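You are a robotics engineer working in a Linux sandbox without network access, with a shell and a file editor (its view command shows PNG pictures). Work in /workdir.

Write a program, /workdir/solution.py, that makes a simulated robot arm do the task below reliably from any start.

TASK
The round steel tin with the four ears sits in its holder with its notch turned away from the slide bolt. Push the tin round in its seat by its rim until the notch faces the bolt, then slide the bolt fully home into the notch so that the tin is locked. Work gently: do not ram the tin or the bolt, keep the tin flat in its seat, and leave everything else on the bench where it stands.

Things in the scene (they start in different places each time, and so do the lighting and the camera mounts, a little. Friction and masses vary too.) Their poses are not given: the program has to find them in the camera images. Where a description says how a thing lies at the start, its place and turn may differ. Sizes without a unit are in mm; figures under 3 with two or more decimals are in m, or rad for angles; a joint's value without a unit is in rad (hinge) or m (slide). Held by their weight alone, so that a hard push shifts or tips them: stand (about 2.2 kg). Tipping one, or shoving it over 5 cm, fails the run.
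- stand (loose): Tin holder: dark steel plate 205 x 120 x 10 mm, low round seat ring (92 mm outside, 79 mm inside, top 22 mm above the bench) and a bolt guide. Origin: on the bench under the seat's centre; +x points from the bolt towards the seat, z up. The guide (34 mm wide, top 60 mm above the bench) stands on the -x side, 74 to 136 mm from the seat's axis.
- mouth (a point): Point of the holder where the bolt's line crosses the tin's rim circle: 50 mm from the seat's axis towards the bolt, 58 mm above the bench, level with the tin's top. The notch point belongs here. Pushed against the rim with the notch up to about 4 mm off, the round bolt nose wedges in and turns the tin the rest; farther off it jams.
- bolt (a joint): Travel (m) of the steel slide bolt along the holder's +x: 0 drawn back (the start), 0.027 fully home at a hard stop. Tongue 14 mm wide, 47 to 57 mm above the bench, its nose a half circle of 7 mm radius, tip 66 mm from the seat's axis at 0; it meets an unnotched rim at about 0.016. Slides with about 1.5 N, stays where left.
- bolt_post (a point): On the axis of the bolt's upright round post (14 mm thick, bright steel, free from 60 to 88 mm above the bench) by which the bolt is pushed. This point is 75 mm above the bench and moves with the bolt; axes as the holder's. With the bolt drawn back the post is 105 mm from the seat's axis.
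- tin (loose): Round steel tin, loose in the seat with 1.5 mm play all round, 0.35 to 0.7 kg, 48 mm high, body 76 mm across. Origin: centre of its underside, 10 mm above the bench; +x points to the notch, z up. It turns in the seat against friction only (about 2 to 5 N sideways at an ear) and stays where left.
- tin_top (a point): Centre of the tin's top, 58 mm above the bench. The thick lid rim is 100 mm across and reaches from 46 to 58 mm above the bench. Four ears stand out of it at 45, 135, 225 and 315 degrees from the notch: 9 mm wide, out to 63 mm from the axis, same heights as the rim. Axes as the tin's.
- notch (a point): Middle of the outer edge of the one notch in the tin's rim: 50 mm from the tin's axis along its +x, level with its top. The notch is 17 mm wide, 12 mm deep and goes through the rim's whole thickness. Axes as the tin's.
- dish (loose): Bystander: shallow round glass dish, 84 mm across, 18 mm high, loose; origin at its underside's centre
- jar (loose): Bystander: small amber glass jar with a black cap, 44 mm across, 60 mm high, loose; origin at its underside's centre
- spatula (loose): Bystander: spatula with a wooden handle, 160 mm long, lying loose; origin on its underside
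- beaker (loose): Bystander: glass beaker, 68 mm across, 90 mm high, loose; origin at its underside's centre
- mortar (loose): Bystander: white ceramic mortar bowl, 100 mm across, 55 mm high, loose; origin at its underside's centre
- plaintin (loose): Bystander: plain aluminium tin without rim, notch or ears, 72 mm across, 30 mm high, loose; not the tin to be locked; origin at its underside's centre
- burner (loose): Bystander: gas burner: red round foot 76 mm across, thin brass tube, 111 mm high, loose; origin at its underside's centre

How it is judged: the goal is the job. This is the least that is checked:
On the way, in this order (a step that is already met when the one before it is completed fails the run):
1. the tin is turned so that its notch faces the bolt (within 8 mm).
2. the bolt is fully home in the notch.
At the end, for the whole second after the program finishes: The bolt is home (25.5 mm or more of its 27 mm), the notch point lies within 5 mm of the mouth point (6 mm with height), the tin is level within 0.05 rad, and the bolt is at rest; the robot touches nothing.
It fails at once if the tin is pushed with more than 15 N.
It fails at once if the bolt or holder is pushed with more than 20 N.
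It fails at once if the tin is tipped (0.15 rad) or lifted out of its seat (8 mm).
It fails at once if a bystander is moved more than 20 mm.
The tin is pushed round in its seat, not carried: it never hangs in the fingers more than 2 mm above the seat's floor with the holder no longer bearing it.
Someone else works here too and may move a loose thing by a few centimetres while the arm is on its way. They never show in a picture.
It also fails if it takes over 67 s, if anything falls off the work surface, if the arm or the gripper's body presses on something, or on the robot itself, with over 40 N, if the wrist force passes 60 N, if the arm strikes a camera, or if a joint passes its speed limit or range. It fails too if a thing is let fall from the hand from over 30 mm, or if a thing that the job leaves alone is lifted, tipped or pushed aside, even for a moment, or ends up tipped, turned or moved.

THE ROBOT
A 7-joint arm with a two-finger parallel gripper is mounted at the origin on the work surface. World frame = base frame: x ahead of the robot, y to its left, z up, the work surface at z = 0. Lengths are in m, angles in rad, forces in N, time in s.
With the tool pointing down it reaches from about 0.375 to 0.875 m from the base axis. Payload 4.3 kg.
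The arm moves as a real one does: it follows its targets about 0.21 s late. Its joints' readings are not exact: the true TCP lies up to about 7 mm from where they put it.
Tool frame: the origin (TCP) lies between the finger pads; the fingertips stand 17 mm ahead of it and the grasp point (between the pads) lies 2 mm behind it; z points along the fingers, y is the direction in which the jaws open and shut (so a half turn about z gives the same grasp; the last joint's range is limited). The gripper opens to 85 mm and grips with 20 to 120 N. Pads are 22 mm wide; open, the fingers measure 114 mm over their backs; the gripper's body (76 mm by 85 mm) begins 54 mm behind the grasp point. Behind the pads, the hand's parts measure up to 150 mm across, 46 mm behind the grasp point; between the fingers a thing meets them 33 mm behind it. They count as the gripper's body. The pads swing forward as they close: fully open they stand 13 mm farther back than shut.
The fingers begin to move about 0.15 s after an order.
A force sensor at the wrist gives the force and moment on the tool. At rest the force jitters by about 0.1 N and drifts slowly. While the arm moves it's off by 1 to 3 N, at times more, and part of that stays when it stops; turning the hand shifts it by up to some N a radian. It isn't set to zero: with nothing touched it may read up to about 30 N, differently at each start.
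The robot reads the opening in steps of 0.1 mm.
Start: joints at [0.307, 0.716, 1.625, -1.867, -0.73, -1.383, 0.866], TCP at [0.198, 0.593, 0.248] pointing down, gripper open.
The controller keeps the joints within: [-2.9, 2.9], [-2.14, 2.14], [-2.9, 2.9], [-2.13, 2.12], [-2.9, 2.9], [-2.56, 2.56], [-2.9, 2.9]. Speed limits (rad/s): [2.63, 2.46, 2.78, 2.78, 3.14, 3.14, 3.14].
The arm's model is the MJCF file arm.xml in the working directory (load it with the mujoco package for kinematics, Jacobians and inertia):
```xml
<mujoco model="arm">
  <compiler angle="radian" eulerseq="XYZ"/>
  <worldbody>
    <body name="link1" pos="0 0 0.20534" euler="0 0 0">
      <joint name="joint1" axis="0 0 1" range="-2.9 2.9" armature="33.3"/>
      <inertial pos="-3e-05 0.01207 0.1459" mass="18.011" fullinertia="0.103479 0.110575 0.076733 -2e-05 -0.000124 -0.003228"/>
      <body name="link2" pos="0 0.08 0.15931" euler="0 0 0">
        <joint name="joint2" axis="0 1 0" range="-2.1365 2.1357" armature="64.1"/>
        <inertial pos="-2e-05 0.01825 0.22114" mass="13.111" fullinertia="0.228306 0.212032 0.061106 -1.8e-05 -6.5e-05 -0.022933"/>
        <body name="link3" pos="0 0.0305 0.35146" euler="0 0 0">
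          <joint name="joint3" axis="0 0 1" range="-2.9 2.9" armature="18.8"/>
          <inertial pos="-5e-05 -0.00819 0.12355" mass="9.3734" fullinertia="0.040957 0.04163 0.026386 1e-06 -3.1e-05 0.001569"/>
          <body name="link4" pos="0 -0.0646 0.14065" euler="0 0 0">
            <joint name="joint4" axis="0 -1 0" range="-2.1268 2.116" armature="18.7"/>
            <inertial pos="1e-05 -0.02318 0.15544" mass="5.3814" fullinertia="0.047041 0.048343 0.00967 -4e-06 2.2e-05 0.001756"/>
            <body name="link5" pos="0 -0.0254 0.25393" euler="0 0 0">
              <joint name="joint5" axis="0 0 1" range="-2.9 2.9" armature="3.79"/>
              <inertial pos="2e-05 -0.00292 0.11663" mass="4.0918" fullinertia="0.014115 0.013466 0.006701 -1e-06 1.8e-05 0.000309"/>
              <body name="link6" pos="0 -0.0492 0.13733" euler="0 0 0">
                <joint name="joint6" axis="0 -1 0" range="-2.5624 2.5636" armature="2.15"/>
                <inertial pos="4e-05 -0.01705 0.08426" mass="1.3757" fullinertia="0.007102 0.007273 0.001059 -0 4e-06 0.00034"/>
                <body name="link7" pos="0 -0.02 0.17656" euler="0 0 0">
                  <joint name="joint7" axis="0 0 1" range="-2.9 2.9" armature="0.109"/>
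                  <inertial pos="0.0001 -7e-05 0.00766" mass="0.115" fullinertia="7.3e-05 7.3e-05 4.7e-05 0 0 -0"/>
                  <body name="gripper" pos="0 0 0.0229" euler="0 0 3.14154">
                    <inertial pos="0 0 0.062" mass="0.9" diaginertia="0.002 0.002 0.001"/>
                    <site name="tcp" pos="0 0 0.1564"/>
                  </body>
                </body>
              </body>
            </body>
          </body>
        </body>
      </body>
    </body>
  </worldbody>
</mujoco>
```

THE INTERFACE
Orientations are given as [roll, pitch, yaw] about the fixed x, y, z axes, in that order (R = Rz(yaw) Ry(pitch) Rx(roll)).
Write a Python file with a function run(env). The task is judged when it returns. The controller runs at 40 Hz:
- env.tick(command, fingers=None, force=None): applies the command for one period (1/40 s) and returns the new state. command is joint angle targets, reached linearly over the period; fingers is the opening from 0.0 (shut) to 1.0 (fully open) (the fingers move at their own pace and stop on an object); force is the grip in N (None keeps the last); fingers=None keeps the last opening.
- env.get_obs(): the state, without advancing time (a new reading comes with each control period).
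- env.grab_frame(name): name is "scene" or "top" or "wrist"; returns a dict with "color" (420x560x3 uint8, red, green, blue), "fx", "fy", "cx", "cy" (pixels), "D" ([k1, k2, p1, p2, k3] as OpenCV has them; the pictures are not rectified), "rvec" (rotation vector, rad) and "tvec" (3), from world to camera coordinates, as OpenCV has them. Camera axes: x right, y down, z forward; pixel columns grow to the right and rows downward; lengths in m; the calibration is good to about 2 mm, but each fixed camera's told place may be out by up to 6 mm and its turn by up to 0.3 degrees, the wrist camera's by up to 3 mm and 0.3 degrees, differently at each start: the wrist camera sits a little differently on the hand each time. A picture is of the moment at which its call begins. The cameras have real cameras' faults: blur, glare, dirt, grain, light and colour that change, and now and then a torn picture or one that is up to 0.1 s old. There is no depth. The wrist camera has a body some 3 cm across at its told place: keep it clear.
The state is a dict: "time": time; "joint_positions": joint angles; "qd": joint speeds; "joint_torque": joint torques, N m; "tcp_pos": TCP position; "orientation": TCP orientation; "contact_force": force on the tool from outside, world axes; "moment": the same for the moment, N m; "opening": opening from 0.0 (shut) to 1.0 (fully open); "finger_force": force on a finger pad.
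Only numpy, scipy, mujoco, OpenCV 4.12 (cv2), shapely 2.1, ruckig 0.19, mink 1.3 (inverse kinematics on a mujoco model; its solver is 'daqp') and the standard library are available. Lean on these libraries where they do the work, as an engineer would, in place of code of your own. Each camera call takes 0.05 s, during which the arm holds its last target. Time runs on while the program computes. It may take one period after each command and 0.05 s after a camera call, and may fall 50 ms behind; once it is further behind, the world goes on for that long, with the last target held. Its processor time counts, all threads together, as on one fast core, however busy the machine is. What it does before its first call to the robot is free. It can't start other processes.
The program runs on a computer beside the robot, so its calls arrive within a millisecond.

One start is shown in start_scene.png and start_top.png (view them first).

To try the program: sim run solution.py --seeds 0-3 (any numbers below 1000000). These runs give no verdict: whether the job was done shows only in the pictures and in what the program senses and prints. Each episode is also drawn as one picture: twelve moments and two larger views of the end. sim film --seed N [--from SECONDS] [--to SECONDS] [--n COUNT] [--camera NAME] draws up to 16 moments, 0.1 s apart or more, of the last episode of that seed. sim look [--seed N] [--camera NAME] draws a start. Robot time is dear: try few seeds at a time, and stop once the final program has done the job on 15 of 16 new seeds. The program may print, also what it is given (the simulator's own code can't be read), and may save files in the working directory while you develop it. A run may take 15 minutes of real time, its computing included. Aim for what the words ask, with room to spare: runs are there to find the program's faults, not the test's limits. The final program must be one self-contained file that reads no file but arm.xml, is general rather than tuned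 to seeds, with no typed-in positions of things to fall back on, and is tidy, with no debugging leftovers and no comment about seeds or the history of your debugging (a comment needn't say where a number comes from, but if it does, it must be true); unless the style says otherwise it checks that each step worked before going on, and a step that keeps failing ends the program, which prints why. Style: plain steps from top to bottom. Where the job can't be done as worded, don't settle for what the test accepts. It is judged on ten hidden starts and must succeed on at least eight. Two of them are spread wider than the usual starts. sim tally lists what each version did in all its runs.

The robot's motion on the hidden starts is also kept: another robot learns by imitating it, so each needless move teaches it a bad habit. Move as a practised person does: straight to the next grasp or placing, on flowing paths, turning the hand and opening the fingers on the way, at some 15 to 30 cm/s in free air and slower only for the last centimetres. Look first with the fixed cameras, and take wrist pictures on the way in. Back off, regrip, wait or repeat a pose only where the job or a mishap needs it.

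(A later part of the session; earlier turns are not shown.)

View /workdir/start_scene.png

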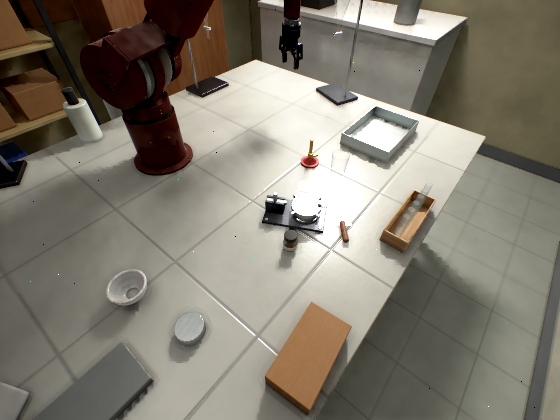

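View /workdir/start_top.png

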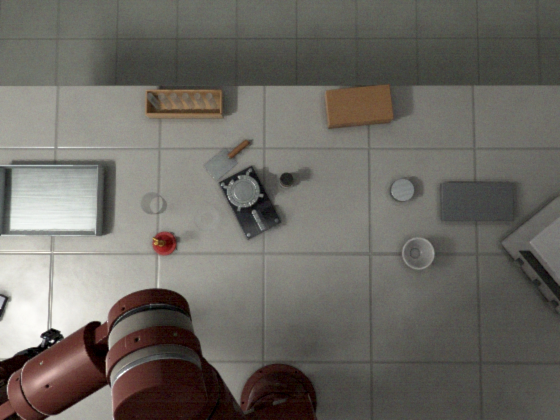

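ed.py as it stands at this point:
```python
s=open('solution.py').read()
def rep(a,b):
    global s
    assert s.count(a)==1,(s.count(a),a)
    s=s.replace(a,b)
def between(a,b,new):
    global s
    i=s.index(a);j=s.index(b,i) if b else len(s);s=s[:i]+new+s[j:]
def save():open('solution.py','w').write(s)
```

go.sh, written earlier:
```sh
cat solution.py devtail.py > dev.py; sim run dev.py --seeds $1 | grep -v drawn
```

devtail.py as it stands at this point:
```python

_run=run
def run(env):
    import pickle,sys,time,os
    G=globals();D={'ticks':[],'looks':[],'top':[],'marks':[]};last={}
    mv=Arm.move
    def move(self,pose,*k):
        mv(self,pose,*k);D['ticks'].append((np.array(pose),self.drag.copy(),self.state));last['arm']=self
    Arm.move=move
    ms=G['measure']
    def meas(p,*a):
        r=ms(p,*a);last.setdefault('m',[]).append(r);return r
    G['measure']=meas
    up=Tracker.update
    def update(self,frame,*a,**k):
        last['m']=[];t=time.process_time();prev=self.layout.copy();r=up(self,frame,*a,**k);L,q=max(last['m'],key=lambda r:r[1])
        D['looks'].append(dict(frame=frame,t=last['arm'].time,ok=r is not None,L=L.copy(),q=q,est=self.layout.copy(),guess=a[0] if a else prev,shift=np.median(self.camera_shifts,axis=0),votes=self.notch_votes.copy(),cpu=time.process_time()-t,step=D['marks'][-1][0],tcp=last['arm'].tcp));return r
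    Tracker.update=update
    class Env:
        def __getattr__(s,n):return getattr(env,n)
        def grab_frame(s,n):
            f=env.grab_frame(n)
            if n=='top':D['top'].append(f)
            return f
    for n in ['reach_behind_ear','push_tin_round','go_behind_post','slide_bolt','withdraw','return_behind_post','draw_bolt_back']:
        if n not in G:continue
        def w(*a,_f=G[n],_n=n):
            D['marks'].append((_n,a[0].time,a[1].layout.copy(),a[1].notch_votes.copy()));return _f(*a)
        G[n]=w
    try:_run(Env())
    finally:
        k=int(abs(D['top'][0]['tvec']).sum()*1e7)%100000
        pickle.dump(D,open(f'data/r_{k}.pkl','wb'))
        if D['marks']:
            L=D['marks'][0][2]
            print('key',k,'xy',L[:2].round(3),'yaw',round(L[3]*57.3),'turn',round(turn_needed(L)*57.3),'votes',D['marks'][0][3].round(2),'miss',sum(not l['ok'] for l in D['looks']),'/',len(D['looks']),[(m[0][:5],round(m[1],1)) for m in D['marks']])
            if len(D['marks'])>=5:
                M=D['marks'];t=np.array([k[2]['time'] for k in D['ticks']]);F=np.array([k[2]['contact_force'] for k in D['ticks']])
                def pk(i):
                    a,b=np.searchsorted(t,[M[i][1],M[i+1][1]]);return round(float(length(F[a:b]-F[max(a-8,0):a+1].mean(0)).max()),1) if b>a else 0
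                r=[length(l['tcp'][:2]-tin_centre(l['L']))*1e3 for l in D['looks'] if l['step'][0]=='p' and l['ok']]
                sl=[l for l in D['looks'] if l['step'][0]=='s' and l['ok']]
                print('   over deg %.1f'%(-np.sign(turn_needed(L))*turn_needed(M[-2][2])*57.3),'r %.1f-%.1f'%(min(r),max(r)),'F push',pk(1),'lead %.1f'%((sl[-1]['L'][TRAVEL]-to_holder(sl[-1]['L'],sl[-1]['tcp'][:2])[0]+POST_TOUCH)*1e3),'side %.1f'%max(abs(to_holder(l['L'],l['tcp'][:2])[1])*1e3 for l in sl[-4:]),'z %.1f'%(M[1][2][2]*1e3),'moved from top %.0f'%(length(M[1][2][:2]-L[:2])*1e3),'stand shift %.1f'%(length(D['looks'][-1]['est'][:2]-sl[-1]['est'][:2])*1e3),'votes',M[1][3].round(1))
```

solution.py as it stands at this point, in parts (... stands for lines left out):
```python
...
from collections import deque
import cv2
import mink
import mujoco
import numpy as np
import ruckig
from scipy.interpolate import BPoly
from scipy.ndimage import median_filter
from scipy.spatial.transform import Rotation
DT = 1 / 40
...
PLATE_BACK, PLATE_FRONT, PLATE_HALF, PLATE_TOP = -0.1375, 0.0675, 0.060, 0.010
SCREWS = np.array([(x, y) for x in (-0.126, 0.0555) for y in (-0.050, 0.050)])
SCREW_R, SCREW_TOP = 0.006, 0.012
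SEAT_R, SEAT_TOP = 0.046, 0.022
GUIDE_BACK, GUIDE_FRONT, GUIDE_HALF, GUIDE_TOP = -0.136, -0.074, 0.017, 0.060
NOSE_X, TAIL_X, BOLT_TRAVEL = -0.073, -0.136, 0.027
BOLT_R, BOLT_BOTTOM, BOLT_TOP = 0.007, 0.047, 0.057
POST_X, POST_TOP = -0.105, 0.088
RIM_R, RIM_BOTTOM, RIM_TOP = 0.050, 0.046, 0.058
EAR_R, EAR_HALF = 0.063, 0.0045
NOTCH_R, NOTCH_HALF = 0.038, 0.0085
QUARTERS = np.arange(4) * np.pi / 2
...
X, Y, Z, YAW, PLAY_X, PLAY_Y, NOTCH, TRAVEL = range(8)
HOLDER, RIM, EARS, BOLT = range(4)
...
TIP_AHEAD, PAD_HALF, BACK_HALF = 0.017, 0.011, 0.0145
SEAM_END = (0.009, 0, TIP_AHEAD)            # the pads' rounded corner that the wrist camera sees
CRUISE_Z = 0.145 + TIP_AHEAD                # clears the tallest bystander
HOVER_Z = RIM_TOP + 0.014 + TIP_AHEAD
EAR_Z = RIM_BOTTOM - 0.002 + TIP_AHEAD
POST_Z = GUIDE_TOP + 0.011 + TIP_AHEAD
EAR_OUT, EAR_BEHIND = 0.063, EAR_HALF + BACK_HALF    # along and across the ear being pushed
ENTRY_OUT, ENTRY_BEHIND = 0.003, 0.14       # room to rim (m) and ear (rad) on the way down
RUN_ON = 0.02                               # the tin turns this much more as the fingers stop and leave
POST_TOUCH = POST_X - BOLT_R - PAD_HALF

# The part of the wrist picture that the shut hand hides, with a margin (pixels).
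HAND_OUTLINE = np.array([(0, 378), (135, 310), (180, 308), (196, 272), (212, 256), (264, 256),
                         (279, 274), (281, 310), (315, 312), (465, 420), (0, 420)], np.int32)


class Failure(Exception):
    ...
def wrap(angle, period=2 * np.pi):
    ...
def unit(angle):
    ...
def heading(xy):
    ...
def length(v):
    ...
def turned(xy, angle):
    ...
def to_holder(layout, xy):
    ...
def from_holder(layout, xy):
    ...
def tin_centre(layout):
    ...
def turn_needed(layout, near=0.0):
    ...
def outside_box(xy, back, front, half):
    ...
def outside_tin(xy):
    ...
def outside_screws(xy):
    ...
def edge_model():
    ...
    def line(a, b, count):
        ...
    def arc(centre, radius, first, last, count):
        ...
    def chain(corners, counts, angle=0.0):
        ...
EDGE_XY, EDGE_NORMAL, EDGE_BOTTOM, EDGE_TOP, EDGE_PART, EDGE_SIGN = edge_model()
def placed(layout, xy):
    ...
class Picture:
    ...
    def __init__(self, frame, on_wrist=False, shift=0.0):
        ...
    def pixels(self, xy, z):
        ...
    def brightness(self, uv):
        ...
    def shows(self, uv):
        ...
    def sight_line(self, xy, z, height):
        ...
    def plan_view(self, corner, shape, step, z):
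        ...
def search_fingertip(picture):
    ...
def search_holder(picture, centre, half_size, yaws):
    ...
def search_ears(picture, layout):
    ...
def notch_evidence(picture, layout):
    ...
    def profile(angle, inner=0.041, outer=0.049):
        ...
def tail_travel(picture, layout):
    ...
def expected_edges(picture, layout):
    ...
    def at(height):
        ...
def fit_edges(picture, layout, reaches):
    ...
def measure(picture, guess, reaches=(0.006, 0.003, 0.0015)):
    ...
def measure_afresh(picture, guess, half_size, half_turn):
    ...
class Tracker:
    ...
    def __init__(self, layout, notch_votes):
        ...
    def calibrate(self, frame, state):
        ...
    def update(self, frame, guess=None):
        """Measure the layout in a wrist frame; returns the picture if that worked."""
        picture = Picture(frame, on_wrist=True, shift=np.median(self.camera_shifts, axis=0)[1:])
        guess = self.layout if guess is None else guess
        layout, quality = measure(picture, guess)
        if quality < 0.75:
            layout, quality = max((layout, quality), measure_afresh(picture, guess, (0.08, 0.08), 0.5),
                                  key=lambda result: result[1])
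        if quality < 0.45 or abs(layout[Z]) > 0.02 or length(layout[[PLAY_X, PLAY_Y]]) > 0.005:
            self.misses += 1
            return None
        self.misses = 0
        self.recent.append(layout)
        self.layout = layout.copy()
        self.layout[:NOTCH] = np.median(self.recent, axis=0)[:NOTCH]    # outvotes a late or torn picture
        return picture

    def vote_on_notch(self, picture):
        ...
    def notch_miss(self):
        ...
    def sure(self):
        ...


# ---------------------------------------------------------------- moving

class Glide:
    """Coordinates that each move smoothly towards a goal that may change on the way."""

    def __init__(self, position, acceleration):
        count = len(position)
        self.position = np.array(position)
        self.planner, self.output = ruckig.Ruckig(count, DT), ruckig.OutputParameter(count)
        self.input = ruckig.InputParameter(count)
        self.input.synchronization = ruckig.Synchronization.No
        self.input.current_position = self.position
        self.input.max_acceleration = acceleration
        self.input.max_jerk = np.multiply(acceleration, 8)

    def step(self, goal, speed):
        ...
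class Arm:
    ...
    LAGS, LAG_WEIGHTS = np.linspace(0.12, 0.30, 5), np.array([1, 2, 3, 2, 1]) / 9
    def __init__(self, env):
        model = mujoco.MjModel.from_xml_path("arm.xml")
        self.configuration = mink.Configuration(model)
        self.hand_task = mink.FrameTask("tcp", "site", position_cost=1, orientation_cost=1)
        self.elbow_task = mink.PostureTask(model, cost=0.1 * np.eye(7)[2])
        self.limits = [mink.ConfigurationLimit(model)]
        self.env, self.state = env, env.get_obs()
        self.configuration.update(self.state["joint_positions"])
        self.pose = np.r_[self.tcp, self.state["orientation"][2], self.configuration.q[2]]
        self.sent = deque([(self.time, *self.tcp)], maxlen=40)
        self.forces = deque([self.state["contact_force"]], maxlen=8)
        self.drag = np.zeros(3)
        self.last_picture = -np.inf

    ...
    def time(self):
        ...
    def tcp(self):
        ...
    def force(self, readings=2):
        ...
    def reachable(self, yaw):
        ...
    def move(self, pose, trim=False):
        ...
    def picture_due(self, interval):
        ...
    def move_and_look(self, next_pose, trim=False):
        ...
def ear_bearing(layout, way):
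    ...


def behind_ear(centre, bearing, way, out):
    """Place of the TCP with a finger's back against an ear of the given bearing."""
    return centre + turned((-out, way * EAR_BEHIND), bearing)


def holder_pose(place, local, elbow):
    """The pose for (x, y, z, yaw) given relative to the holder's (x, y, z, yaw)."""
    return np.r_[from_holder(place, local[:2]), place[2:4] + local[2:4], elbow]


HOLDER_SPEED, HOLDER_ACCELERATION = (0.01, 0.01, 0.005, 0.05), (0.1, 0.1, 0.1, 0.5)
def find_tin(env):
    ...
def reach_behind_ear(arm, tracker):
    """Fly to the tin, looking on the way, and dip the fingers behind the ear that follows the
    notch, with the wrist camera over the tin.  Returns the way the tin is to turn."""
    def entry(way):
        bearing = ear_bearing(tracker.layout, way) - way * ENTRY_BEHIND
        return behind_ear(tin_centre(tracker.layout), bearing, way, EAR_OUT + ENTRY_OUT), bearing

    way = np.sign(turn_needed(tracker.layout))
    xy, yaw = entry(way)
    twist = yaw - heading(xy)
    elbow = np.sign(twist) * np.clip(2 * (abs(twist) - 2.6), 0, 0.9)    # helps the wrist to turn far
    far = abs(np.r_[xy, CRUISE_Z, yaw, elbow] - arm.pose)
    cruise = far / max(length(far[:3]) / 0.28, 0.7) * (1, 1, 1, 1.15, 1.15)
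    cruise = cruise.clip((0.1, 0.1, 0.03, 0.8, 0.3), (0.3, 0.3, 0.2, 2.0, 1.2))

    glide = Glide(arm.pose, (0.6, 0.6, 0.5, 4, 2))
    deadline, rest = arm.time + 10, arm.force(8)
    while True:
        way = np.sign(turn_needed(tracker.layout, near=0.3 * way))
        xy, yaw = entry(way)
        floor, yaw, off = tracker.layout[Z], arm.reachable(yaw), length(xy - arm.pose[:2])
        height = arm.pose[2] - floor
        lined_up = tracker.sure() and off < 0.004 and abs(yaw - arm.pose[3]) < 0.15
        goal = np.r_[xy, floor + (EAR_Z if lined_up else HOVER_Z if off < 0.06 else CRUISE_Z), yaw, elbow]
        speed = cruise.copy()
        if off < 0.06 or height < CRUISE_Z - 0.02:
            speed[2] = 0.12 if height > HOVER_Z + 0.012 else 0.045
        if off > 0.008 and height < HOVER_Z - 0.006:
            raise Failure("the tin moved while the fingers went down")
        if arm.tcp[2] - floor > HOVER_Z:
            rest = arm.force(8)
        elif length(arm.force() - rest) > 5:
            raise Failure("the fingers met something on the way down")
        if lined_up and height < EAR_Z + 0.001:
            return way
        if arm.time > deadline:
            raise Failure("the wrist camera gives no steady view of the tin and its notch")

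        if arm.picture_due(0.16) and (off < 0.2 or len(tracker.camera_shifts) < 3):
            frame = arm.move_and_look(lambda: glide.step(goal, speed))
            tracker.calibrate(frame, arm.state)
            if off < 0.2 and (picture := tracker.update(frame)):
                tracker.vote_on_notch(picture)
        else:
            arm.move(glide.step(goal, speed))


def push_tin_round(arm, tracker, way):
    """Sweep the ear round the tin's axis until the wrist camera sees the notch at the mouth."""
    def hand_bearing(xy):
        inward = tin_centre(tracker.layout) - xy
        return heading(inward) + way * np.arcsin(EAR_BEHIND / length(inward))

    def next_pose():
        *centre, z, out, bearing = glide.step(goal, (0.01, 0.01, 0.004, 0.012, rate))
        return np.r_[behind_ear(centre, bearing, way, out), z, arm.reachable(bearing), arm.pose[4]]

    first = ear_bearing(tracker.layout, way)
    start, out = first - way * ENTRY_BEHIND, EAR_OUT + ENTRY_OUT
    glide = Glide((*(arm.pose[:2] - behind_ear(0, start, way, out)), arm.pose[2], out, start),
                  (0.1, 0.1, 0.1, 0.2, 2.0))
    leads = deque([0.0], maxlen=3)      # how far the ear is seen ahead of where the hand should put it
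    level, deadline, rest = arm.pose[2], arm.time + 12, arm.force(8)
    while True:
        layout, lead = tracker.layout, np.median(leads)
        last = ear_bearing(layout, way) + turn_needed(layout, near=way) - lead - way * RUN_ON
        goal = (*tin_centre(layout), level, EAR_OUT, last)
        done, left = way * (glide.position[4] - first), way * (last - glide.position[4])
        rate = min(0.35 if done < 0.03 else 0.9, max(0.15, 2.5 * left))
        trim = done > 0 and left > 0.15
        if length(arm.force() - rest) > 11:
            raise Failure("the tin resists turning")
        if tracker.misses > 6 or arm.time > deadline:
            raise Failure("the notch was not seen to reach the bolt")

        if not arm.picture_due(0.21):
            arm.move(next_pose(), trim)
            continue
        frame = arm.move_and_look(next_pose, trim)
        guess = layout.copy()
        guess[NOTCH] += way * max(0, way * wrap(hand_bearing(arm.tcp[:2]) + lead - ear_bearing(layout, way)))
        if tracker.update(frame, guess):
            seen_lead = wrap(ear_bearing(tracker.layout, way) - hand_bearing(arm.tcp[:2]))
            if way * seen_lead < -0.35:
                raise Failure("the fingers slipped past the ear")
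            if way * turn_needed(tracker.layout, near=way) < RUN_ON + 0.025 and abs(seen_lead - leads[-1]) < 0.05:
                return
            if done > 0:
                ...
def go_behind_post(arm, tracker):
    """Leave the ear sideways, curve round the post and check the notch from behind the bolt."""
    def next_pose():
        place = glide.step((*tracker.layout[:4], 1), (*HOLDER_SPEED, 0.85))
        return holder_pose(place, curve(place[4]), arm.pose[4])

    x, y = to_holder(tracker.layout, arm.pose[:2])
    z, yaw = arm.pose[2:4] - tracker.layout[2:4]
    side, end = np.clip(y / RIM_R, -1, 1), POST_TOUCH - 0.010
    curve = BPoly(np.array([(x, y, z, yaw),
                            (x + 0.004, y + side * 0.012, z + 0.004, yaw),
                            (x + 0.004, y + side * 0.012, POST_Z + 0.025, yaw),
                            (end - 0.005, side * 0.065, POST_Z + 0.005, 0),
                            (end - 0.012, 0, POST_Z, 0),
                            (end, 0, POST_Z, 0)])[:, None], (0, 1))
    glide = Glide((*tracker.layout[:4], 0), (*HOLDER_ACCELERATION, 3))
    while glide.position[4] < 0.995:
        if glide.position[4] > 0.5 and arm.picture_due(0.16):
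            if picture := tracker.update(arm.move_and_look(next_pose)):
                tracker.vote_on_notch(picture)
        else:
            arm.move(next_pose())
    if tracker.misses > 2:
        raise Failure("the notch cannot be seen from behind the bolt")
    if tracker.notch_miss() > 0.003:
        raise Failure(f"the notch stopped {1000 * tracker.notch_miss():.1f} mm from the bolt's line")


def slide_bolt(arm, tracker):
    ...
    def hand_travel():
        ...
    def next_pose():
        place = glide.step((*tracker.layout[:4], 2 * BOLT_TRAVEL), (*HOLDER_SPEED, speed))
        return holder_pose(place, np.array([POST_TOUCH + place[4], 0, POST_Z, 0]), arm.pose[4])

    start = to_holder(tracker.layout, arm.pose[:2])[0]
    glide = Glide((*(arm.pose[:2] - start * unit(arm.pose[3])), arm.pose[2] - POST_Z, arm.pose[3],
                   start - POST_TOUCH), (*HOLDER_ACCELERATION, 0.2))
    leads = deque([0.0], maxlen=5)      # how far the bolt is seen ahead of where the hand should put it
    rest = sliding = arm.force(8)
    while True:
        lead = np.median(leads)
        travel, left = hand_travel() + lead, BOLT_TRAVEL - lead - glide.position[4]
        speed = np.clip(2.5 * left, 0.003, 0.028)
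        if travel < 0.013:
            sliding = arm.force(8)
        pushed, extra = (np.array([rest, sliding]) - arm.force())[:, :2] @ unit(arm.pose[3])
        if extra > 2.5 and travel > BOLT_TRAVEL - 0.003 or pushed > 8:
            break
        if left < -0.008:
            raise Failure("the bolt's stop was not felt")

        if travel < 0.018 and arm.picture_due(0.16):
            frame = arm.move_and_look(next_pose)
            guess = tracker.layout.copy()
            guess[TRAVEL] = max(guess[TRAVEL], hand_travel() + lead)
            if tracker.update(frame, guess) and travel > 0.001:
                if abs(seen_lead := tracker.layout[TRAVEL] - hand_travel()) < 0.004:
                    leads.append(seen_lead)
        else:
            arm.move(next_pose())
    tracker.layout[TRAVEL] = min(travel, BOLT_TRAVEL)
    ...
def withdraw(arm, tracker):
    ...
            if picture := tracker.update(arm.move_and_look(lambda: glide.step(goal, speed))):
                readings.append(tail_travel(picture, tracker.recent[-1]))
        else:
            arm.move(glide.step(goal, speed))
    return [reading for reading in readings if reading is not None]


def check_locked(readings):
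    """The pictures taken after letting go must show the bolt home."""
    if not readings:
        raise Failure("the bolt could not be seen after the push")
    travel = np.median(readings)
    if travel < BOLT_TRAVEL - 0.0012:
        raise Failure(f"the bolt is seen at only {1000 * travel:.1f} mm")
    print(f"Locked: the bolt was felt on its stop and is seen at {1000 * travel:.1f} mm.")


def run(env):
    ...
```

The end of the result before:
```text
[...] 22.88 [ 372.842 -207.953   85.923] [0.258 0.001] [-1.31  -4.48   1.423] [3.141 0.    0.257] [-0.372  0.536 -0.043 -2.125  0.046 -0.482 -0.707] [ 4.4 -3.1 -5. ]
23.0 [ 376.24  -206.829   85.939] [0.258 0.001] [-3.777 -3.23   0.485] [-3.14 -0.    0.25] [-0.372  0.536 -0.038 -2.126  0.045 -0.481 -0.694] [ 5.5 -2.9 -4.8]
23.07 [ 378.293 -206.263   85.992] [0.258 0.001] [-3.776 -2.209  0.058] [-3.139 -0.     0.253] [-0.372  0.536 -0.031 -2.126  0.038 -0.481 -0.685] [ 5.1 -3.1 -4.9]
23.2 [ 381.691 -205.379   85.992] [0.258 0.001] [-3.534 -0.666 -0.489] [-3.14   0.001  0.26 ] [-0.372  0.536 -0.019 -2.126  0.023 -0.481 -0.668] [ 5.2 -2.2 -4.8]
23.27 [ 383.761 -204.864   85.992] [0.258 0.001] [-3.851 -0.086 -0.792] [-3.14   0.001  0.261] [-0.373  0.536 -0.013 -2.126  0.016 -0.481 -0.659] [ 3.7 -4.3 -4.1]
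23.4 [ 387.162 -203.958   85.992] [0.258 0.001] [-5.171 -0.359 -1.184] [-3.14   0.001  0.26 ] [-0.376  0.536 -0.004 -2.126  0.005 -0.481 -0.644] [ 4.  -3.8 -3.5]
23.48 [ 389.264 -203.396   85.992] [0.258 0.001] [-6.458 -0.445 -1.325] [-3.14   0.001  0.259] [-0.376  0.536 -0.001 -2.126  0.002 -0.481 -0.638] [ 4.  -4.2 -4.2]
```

```bash
cd /workdir; cat > t7.py <<'E'
from solution import *
m=mujoco.MjModel.from_xml_path('arm.xml');c=mink.Configuration(m)
T=mink.FrameTask('tcp','site',1,1);P=mink.PostureTask(m,np.eye(7)[2])
E=[-1.2,-.9,-.6,-.4,-.2,0,.2,.4,.6,.9]
for z in(.06,.13):
  print('z',z,'   '.join(f'{e:13.1f}' for e in E))
  for r in (.3,.33,.36,.39,.42,.45,.5,.55,.6,.7,.8,.85):
    row=[]
    for e in E:
        c.update(np.array([0,.6,0,-1.8,0,-.7,0]));T.set_target(mink.SE3.from_rotation_and_translation(mink.SO3.from_rpy_radians(np.pi,0,0),np.array([r,0,z])))
        for i in range(40):P.set_target(np.ones(7)*e*min(1,i/20));c.integrate_inplace(mink.solve_ik(c,[T,P],1,'daqp',1e-3,limits=[]),1)
        row.append(f'{c.q[3]:5.2f}/{c.q[6]:5.2f}/{-c.q[5]:3.1f}')
    print(f'{r:.2f}',*row)
E
python t7.py
```

```text
z 0.06          -1.2            -0.9            -0.6            -0.4            -0.2             0.0             0.2             0.4             0.6             0.9
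0.30 -2.12/-1.31/1.1 -2.15/-1.13/0.7 -2.22/-0.85/0.5 -2.28/-0.60/0.4 -2.37/-0.27/0.3 -2.48/ 0.16/0.2 -2.66/ 0.97/0.1 -2.74/ 1.44/0.2 -2.78/ 1.53/0.2 -2.84/ 1.61/0.3
0.33 -2.05/-1.24/1.1 -2.08/-1.06/0.8 -2.15/-0.78/0.5 -2.21/-0.53/0.4 -2.30/-0.23/0.3 -2.41/ 0.15/0.2 -2.53/ 0.62/0.2 -2.64/ 1.06/0.2 -2.70/ 1.28/0.2 -2.76/ 1.44/0.3
0.36 -1.97/-1.17/1.1 -2.01/-0.99/0.8 -2.08/-0.72/0.5 -2.14/-0.48/0.4 -2.23/-0.19/0.3 -2.33/ 0.14/0.3 -2.44/ 0.50/0.3 -2.54/ 0.84/0.3 -2.61/ 1.08/0.3 -2.68/ 1.29/0.4
0.39 -1.90/-1.11/1.1 -1.93/-0.93/0.8 -2.01/-0.67/0.6 -2.07/-0.44/0.5 -2.16/-0.17/0.4 -2.25/ 0.13/0.3 -2.35/ 0.44/0.3 -2.44/ 0.72/0.3 -2.52/ 0.95/0.3 -2.59/ 1.18/0.4
0.42 -1.82/-1.05/1.2 -1.86/-0.88/0.9 -1.93/-0.62/0.6 -2.00/-0.40/0.5 -2.08/-0.15/0.4 -2.17/ 0.12/0.4 -2.27/ 0.39/0.4 -2.36/ 0.65/0.4 -2.43/ 0.86/0.4 -2.51/ 1.09/0.5
0.45 -1.74/-1.00/1.2 -1.78/-0.83/0.9 -1.86/-0.58/0.7 -1.92/-0.37/0.6 -2.00/-0.14/0.5 -2.09/ 0.11/0.4 -2.19/ 0.36/0.4 -2.27/ 0.59/0.4 -2.34/ 0.79/0.5 -2.43/ 1.03/0.5
0.50 -1.61/-0.91/1.2 -1.65/-0.75/0.9 -1.72/-0.52/0.7 -1.79/-0.33/0.6 -1.87/-0.12/0.6 -1.96/ 0.10/0.5 -2.04/ 0.32/0.5 -2.13/ 0.52/0.5 -2.20/ 0.71/0.5 -2.29/ 0.94/0.6
0.55 -1.47/-0.82/1.2 -1.51/-0.67/1.0 -1.59/-0.47/0.8 -1.65/-0.30/0.7 -1.73/-0.11/0.7 -1.81/ 0.09/0.6 -1.90/ 0.29/0.6 -1.98/ 0.47/0.6 -2.05/ 0.65/0.6 -2.14/ 0.87/0.7
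0.60 -1.33/-0.73/1.3 -1.37/-0.60/1.1 -1.44/-0.41/0.9 -1.51/-0.26/0.8 -1.58/-0.10/0.7 -1.66/ 0.08/0.7 -1.75/ 0.26/0.7 -1.83/ 0.43/0.7 -1.90/ 0.59/0.7 -1.99/ 0.80/0.8
0.70 -1.00/-0.55/1.3 -1.04/-0.44/1.2 -1.11/-0.31/1.1 -1.17/-0.19/1.0 -1.24/-0.07/0.9 -1.32/ 0.07/0.9 -1.40/ 0.21/0.9 -1.48/ 0.35/0.9 -1.56/ 0.49/0.9 -1.66/ 0.68/1.0
0.80 -0.59/-0.32/1.4 -0.63/-0.26/1.3 -0.68/-0.17/1.3 -0.74/-0.11/1.2 -0.81/-0.03/1.2 -0.88/ 0.06/1.1 -0.96/ 0.16/1.1 -1.05/ 0.26/1.1 -1.13/ 0.37/1.1 -1.24/ 0.52/1.2
0.85 -0.31/-0.17/1.5 -0.33/-0.13/1.4 -0.38/-0.08/1.4 -0.42/-0.04/1.4 -0.48/ 0.00/1.3 -0.55/ 0.06/1.3 -0.64/ 0.12/1.3 -0.73/ 0.20/1.3 -0.82/ 0.28/1.3 -0.95/ 0.41/1.3
z 0.13          -1.2            -0.9            -0.6            -0.4            -0.2             0.0             0.2             0.4             0.6             0.9
0.30 -2.09/-1.08/1.0 -2.14/-0.76/0.7 -2.23/-0.40/0.6 -2.30/-0.18/0.5 -2.37/ 0.01/0.5 -2.44/ 0.16/0.4 -2.50/ 0.28/0.4 -2.56/ 0.37/0.4 -2.61/ 0.45/0.4 -2.68/ 0.54/0.4
0.33 -2.02/-1.04/1.0 -2.07/-0.75/0.8 -2.15/-0.41/0.6 -2.22/-0.19/0.5 -2.29/-0.01/0.5 -2.36/ 0.15/0.5 -2.43/ 0.27/0.5 -2.49/ 0.38/0.5 -2.55/ 0.47/0.4 -2.62/ 0.58/0.4
0.36 -1.95/-1.00/1.1 -2.00/-0.73/0.8 -2.08/-0.41/0.6 -2.15/-0.21/0.6 -2.22/-0.02/0.5 -2.29/ 0.14/0.5 -2.36/ 0.27/0.5 -2.42/ 0.38/0.5 -2.48/ 0.48/0.5 -2.55/ 0.61/0.5
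0.39 -1.88/-0.96/1.1 -1.92/-0.71/0.8 -2.00/-0.41/0.7 -2.07/-0.22/0.6 -2.14/-0.03/0.6 -2.21/ 0.13/0.5 -2.28/ 0.26/0.5 -2.35/ 0.38/0.5 -2.41/ 0.49/0.5 -2.49/ 0.64/0.5
0.42 -1.80/-0.93/1.1 -1.85/-0.69/0.9 -1.93/-0.41/0.7 -1.99/-0.22/0.6 -2.06/-0.04/0.6 -2.14/ 0.12/0.6 -2.21/ 0.26/0.6 -2.27/ 0.38/0.6 -2.33/ 0.50/0.6 -2.41/ 0.66/0.6
0.45 -1.72/-0.89/1.2 -1.77/-0.67/0.9 -1.85/-0.40/0.8 -1.91/-0.22/0.7 -1.99/-0.05/0.6 -2.06/ 0.11/0.6 -2.13/ 0.25/0.6 -2.20/ 0.38/0.6 -2.26/ 0.50/0.6 -2.34/ 0.67/0.6
0.50 -1.59/-0.82/1.2 -1.64/-0.63/1.0 -1.71/-0.39/0.8 -1.78/-0.22/0.8 -1.85/-0.06/0.7 -1.92/ 0.10/0.7 -2.00/ 0.24/0.7 -2.06/ 0.37/0.7 -2.13/ 0.50/0.7 -2.21/ 0.67/0.7
0.55 -1.45/-0.75/1.3 -1.50/-0.58/1.1 -1.57/-0.37/0.9 -1.64/-0.21/0.8 -1.71/-0.06/0.8 -1.78/ 0.09/0.8 -1.85/ 0.23/0.7 -1.93/ 0.36/0.7 -1.99/ 0.49/0.8 -2.08/ 0.67/0.8
0.60 -1.31/-0.68/1.3 -1.35/-0.53/1.1 -1.42/-0.34/1.0 -1.49/-0.20/0.9 -1.56/-0.06/0.9 -1.63/ 0.08/0.8 -1.71/ 0.22/0.8 -1.78/ 0.35/0.8 -1.85/ 0.47/0.8 -1.94/ 0.66/0.9
0.70 -0.98/-0.51/1.4 -1.02/-0.40/1.3 -1.09/-0.27/1.1 -1.15/-0.16/1.1 -1.21/-0.05/1.0 -1.29/ 0.07/1.0 -1.37/ 0.19/1.0 -1.44/ 0.31/1.0 -1.51/ 0.42/1.0 -1.61/ 0.59/1.1
0.80 -0.56/-0.30/1.5 -0.59/-0.23/1.4 -0.65/-0.15/1.4 -0.70/-0.09/1.3 -0.77/-0.02/1.3 -0.84/ 0.06/1.3 -0.92/ 0.15/1.2 -1.00/ 0.24/1.2 -1.08/ 0.34/1.2 -1.19/ 0.48/1.3
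0.85 -0.26/-0.15/1.6 -0.28/-0.10/1.5 -0.32/-0.06/1.5 -0.36/-0.03/1.5 -0.42/ 0.01/1.5 -0.49/ 0.06/1.4 -0.58/ 0.11/1.4 -0.67/ 0.18/1.4 -0.76/ 0.26/1.4 -0.89/ 0.38/1.4
```

```bash
cd /workdir; python - <<'E'
from ed import *
rep('''        self.configuration = mink.Configuration(model)''','''        model.jnt_range[:] *= 0.99
        self.configuration = mink.Configuration(model)''')
between("    twist = yaw - heading(xy)","    far = abs(","    elbow = elbow_swing(tracker.layout, yaw - heading(xy))\n")
rep("def holder_pose(",'''def ear_out(skew):
    """How far out along the ear to push; a hand held askew to it needs more room by the rim."""
    return EAR_OUT + 0.004 * min(abs(skew) / 0.6, 1)


def elbow_swing(layout, twist):
    """The third joint's angle for the whole job.  It helps the wrist with a large twist, as far
    as the fourth joint can then still fold enough to bring the hand behind the post."""
    helping = np.sign(twist) * np.clip(2 * (abs(twist) - 2.6), 0, 0.9)
    nearest = length(from_holder(layout, (POST_TOUCH - 0.015, 0)))
    return max(min(helping, 7 * (nearest - 0.475)), -1.3)


def holder_pose(''')
rep('''        return behind_ear(tin_centre(tracker.layout), bearing, way, EAR_OUT + ENTRY_OUT), bearing''','''        out = ear_out(bearing - arm.reachable(bearing)) + ENTRY_OUT
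        return behind_ear(tin_centre(tracker.layout), bearing, way, out), bearing''')
rep("0.12 if height > HOVER_Z + 0.012 else 0.045","np.clip(2.2 * (height - EAR_Z), DIP_SPEED, 0.13)")
rep("height < EAR_Z + 0.001","height < EAR_Z + 0.005")
rep("POST_TOUCH = POST_X","DIP_SPEED = 0.035\nPOST_TOUCH = POST_X")
between("RUN_ON = 0.02","DIP_SPEED =","")
rep("def __init__(self, position, acceleration):","def __init__(self, position, acceleration, velocity=0.0):")
rep("        self.input.max_acceleration =","        self.input.current_velocity = np.zeros(count) + velocity\n        self.input.max_acceleration =")
between("        if quality < 0.75:","        if quality < 0.45",'''        if quality < 0.7:
            fresh, fresh_quality = measure_afresh(picture, guess, (0.08, 0.08), 0.5)
            if fresh_quality > quality + 0.15:
                layout, quality = fresh, fresh_quality
''')
rep("        self.layout = layout.copy()\n        self.layout[:NOTCH] = np.median(self.recent, axis=0)[:NOTCH]    # outvotes a late or torn picture\n","""        # The median outvotes a late or torn picture; the bolt moves only when it is pushed.
        self.layout = np.r_[np.median(self.recent, axis=0)[:NOTCH], layout[NOTCH], guess[TRAVEL]]
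""")
between("    def next_pose():\n        *centre","        if not arm.picture_due(0.21)",'''    def next_pose():
        *centre, z, out, bearing = glide.step(goal, (0.01, 0.01, DIP_SPEED, 0.008, rate))
        return np.r_[behind_ear(centre, bearing, way, out), z, arm.reachable(bearing), arm.pose[4]]

    first = ear_bearing(tracker.layout, way)
    start = first - way * ENTRY_BEHIND
    wide = ear_out(start - arm.reachable(start)) + ENTRY_OUT
    glide = Glide((*(arm.pose[:2] - behind_ear(0, start, way, wide)), arm.pose[2], wide, start),
                  (0.1, 0.1, 0.5, 0.2, 2.0), velocity=(0, 0, -DIP_SPEED, 0, 0))
    leads = deque([0.0] * 3, maxlen=3)  # how far the ear is seen ahead of where the hand should put it
    level, deadline, rest = tracker.layout[Z] + EAR_Z, arm.time + 8, arm.force(8)
    while True:
        layout, lead, bearing = tracker.layout, np.median(leads), glide.position[4]
        last = ear_bearing(layout, way) + turn_needed(layout, near=way) - lead - way * 0.01
        goal = (*tin_centre(layout), level, ear_out(bearing - arm.pose[3]), last)
        done, left = way * (bearing - first), way * (last - bearing)
        rate = min(0.4 if done < 0.03 else 0.9, max(0.15, 2.5 * left))
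        trim = done > 0 and left > 0.15
        if length(arm.force() - rest) > 10:
            raise Failure("the tin resists turning")
        if way * lead < -0.3:
            raise Failure("the fingers slipped past the ear")
        if tracker.misses > 8 or arm.time > deadline:
            raise Failure("the notch was not seen to reach the bolt")

''')
rep("arm.picture_due(0.21)","arm.picture_due(0.21 if left > 0.1 else 0.11)")
between("            if way * seen_lead < -0.35","            if done > 0:",'''            # Leave a little early: the arm runs on as it stops.
            if way * turn_needed(tracker.layout, near=way) < 0.035 and abs(seen_lead - leads[-1]) < 0.05:
                return
''')
between("            guess = tracker.layout.copy()\n            guess[TRAVEL]","        else:\n            arm.move(next_pose())\n    tracker.layout[TRAVEL]",'''            tracker.layout[TRAVEL] = max(tracker.layout[TRAVEL], hand_travel() + lead)
            if tracker.update(frame) and travel > 0.001:
                if abs(seen_lead := tracker.recent[-1][TRAVEL] - hand_travel()) < 0.004:
                    leads.append(seen_lead)
''')
between("def check_locked",None,'''def seen_locked(readings):
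    """Whether the pictures taken after letting go show the bolt home."""
    if not readings:
        print("The bolt could not be seen after the push.")
        return False
    travel = np.median(readings)
    print(f"The bolt was felt to stop and is seen at {1000 * travel:.1f} mm.")
    return travel > BOLT_TRAVEL - 0.0015


def run(env):
    cv2.setNumThreads(1)
    arm = Arm(env)
    try:
        tracker = find_tin(env)
    except Failure as failure:
        print(f"Giving up: {failure}.")
        return

    for attempt in range(1, 4):
        try:
            nose_in_notch = tracker.layout[TRAVEL] > 0.022
            if tracker.notch_miss() > 0.002 and not nose_in_notch:
                way = reach_behind_ear(arm, tracker)
                push_tin_round(arm, tracker, way)
            go_behind_post(arm, tracker)
            slide_bolt(arm, tracker)
        except Failure as failure:
            print(f"Attempt {attempt} failed: {failure}.")
            withdraw(arm, tracker)
            continue
        readings = withdraw(arm, tracker)
        if seen_locked(readings):
            print("The tin is locked.")
            return
    print("Giving up: the tin was not seen locked after three attempts.")
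''')
save()
d=open('devtail.py').read()
d=d.replace("L,q=max(last['m'],key=lambda r:r[1])","L,q=last['m'][-1] if last['m'][-1][1]>last['m'][0][1]+.15 else last['m'][0]")
d=d.replace("'votes',M[1][3].round(1))","'q4 %.2f'%min(k[2]['joint_positions'][3] for k in D['ticks']),'skew %.0f'%(57.3*(ear_bearing(M[1][2],np.sign(turn_needed(L)))-D['ticks'][np.searchsorted(t,M[1][1])][0][3])),'votes',M[1][3].round(1))")
open('devtail.py','w').write(d)
E
sh go.sh 26; sh go.sh 19; sh go.sh 30-35
```

```text
seed 26: ran (16.72 s)
  peaks (forces smoothed over 0.04 s; joint_speed as a share of its limit): {'wrist_N': 6.0, 'joint_speed': 0.6}
  printed:
    Attempt 1 failed: the notch was not seen to reach the bolt.
    The bolt was felt to stop and is seen at 27.7 mm.
    The tin is locked.
    key 7969 xy [ 0.492 -0.166] yaw 14 turn -88 votes [ 1.2  -0.42 -0.51 -0.51] miss 10 / 50 [('reach', 0.0), ('push_', 4.7), ('withd', 8.7), ('go_be', 9.9), ('slide', 11.5), ('withd', 14.4)]
       over deg 0.5 r 66.2-72.9 F push 1.7 lead 0.3 side 0.3 z 0.4 moved from top 13 stand shift 0.2 q4 -2.10 skew 26 votes [ 1.2 -1.6 -1.5 -1.7]
1 run
seed 19: ran (15.17 s, 0.05 s of it while the program computed)
  peaks (forces smoothed over 0.04 s; joint_speed as a share of its limit): {'wrist_N': 7.02, 'joint_speed': 0.44}
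  printed:
    The bolt was felt to stop and is seen at 26.3 mm.
    The tin is locked.
    key 20496 xy [ 0.595 -0.002] yaw -30 turn 170 votes [ 1.2  -0.43 -0.51 -0.51] miss 2 / 45 [('reach', 0.0), ('push_', 4.5), ('go_be', 9.1), ('slide', 10.6), ('withd', 12.8)]
       over deg -0.4 r 64.8-73.0 F push 2.0 lead -0.6 side 0.8 z 0.1 moved from top 15 stand shift 0.2 q4 -2.05 skew -45 votes [ 2.  -0.9 -1.7 -1.8]
1 run
seed 30: ran (13.97 s)
  peaks (forces smoothed over 0.04 s; joint_speed as a share of its limit): {'wrist_N': 8.03, 'joint_speed': 0.56}
  printed:
    The bolt was felt to stop and is seen at 26.6 mm.
    The tin is locked.
    key 27982 xy [0.603 0.024] yaw 7 turn -72 votes [ 1.2  -0.41 -0.44 -0.51] miss 2 / 38 [('reach', 0.0), ('push_', 4.3), ('go_be', 7.2), ('slide', 8.7), ('withd', 11.7)]
       over deg -0.7 r 64.4-69.4 F push 2.2 lead 0.0 side 1.1 z -2.3 moved from top 9 stand shift 0.1 q4 -2.04 skew -8 votes [ 3.  -1.4 -1.5 -1.8]
seed 31: ran (14.8 s)
  peaks (forces smoothed over 0.04 s; joint_speed as a share of its limit): {'wrist_N': 7.19, 'joint_speed': 0.55}
  printed:
    The bolt was felt to stop and is seen at 26.4 mm.
    The tin is locked.
    key 39494 xy [ 0.606 -0.122] yaw -2 turn -91 votes [ 1.2  -0.5  -0.51 -0.51] miss 3 / 40 [('reach', 0.0), ('push_', 4.8), ('go_be', 8.1), ('slide', 9.6), ('withd', 12.5)]
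       over deg 0.6 r 64.8-69.4 F push 2.0 lead 0.3 side 0.3 z -1.2 moved from top 15 stand shift 0.3 q4 -2.10 skew -8 votes [ 2.1 -1.1 -1.5 -1.7]
seed 32: ran (14.5 s)
  peaks (forces smoothed over 0.04 s; joint_speed as a share of its limit): {'wrist_N': 5.76, 'joint_speed': 0.46}
  printed:
    The bolt was felt to stop and is seen at 26.3 mm.
    The tin is locked.
    key 68201 xy [0.621 0.116] yaw -12 turn 133 votes [ 1.2  -0.47 -0.51 -0.51] miss 1 / 43 [('reach', 0.0), ('push_', 4.2), ('go_be', 8.2), ('slide', 9.8), ('withd', 12.2)]
       over deg -0.6 r 66.2-70.9 F push 1.9 lead 0.0 side 0.9 z 1.3 moved from top 19 stand shift 0.5 q4 -1.96 skew -11 votes [ 4.8 -2.  -2.1 -2. ]
seed 33: ran (15.7 s)
  peaks (forces smoothed over 0.04 s; joint_speed as a share of its limit): {'wrist_N': 8.61, 'joint_speed': 0.48}
  printed:
    The bolt was felt to stop and is seen at 26.4 mm.
    The tin is locked.
    key 61835 xy [ 0.653 -0.057] yaw -17 turn 169 votes [ 1.2  -0.32 -0.51 -0.51] miss 3 / 45 [('reach', 0.0), ('push_', 4.8), ('go_be', 9.3), ('slide', 10.9), ('withd', 13.4)]
       over deg -0.8 r 64.7-72.3 F push 2.3 lead -0.6 side 0.7 z 0.8 moved from top 8 stand shift 0.2 q4 -2.04 skew -35 votes [ 2.7 -0.5 -1.8 -1.4]
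seed 34: ran (12.72 s)
  peaks (forces smoothed over 0.04 s; joint_speed as a share of its limit): {'wrist_N': 6.68, 'joint_speed': 0.4}
  printed:
    The bolt was felt to stop and is seen at 26.0 mm.
    The tin is locked.
    key 67925 xy [0.584 0.191] yaw 11 turn 71 votes [ 1.2  -0.51 -0.51 -0.51] miss 2 / 37 [('reach', 0.0), ('push_', 3.5), ('go_be', 6.2), ('slide', 7.8), ('withd', 10.4)]
       over deg -1.4 r 62.8-68.9 F push 1.4 lead -1.0 side 0.2 z -1.5 moved from top 4 stand shift 0.2 q4 -1.99 skew 8 votes [ 3.1 -1.6 -1.5 -1.4]
seed 35: ran (14.2 s)
  peaks (forces smoothed over 0.04 s; joint_speed as a share of its limit): {'wrist_N': 5.44, 'joint_speed': 0.47}
  printed:
    The bolt was felt to stop and is seen at 27.2 mm.
    The tin is locked.
    key 22606 xy [ 0.666 -0.08 ] yaw 31 turn 68 votes [ 0.76 -0.47 -0.51 -0.51] miss 3 / 38 [('reach', 0.0), ('push_', 4.5), ('go_be', 7.2), ('slide', 8.7), ('withd', 11.8)]
       over deg -0.1 r 64.2-68.7 F push 1.5 lead -0.3 side 0.9 z -3.2 moved from top 10 stand shift 0.5 q4 -2.03 skew 8 votes [ 3.4 -1.3 -1.  -1.4]
6 run
```

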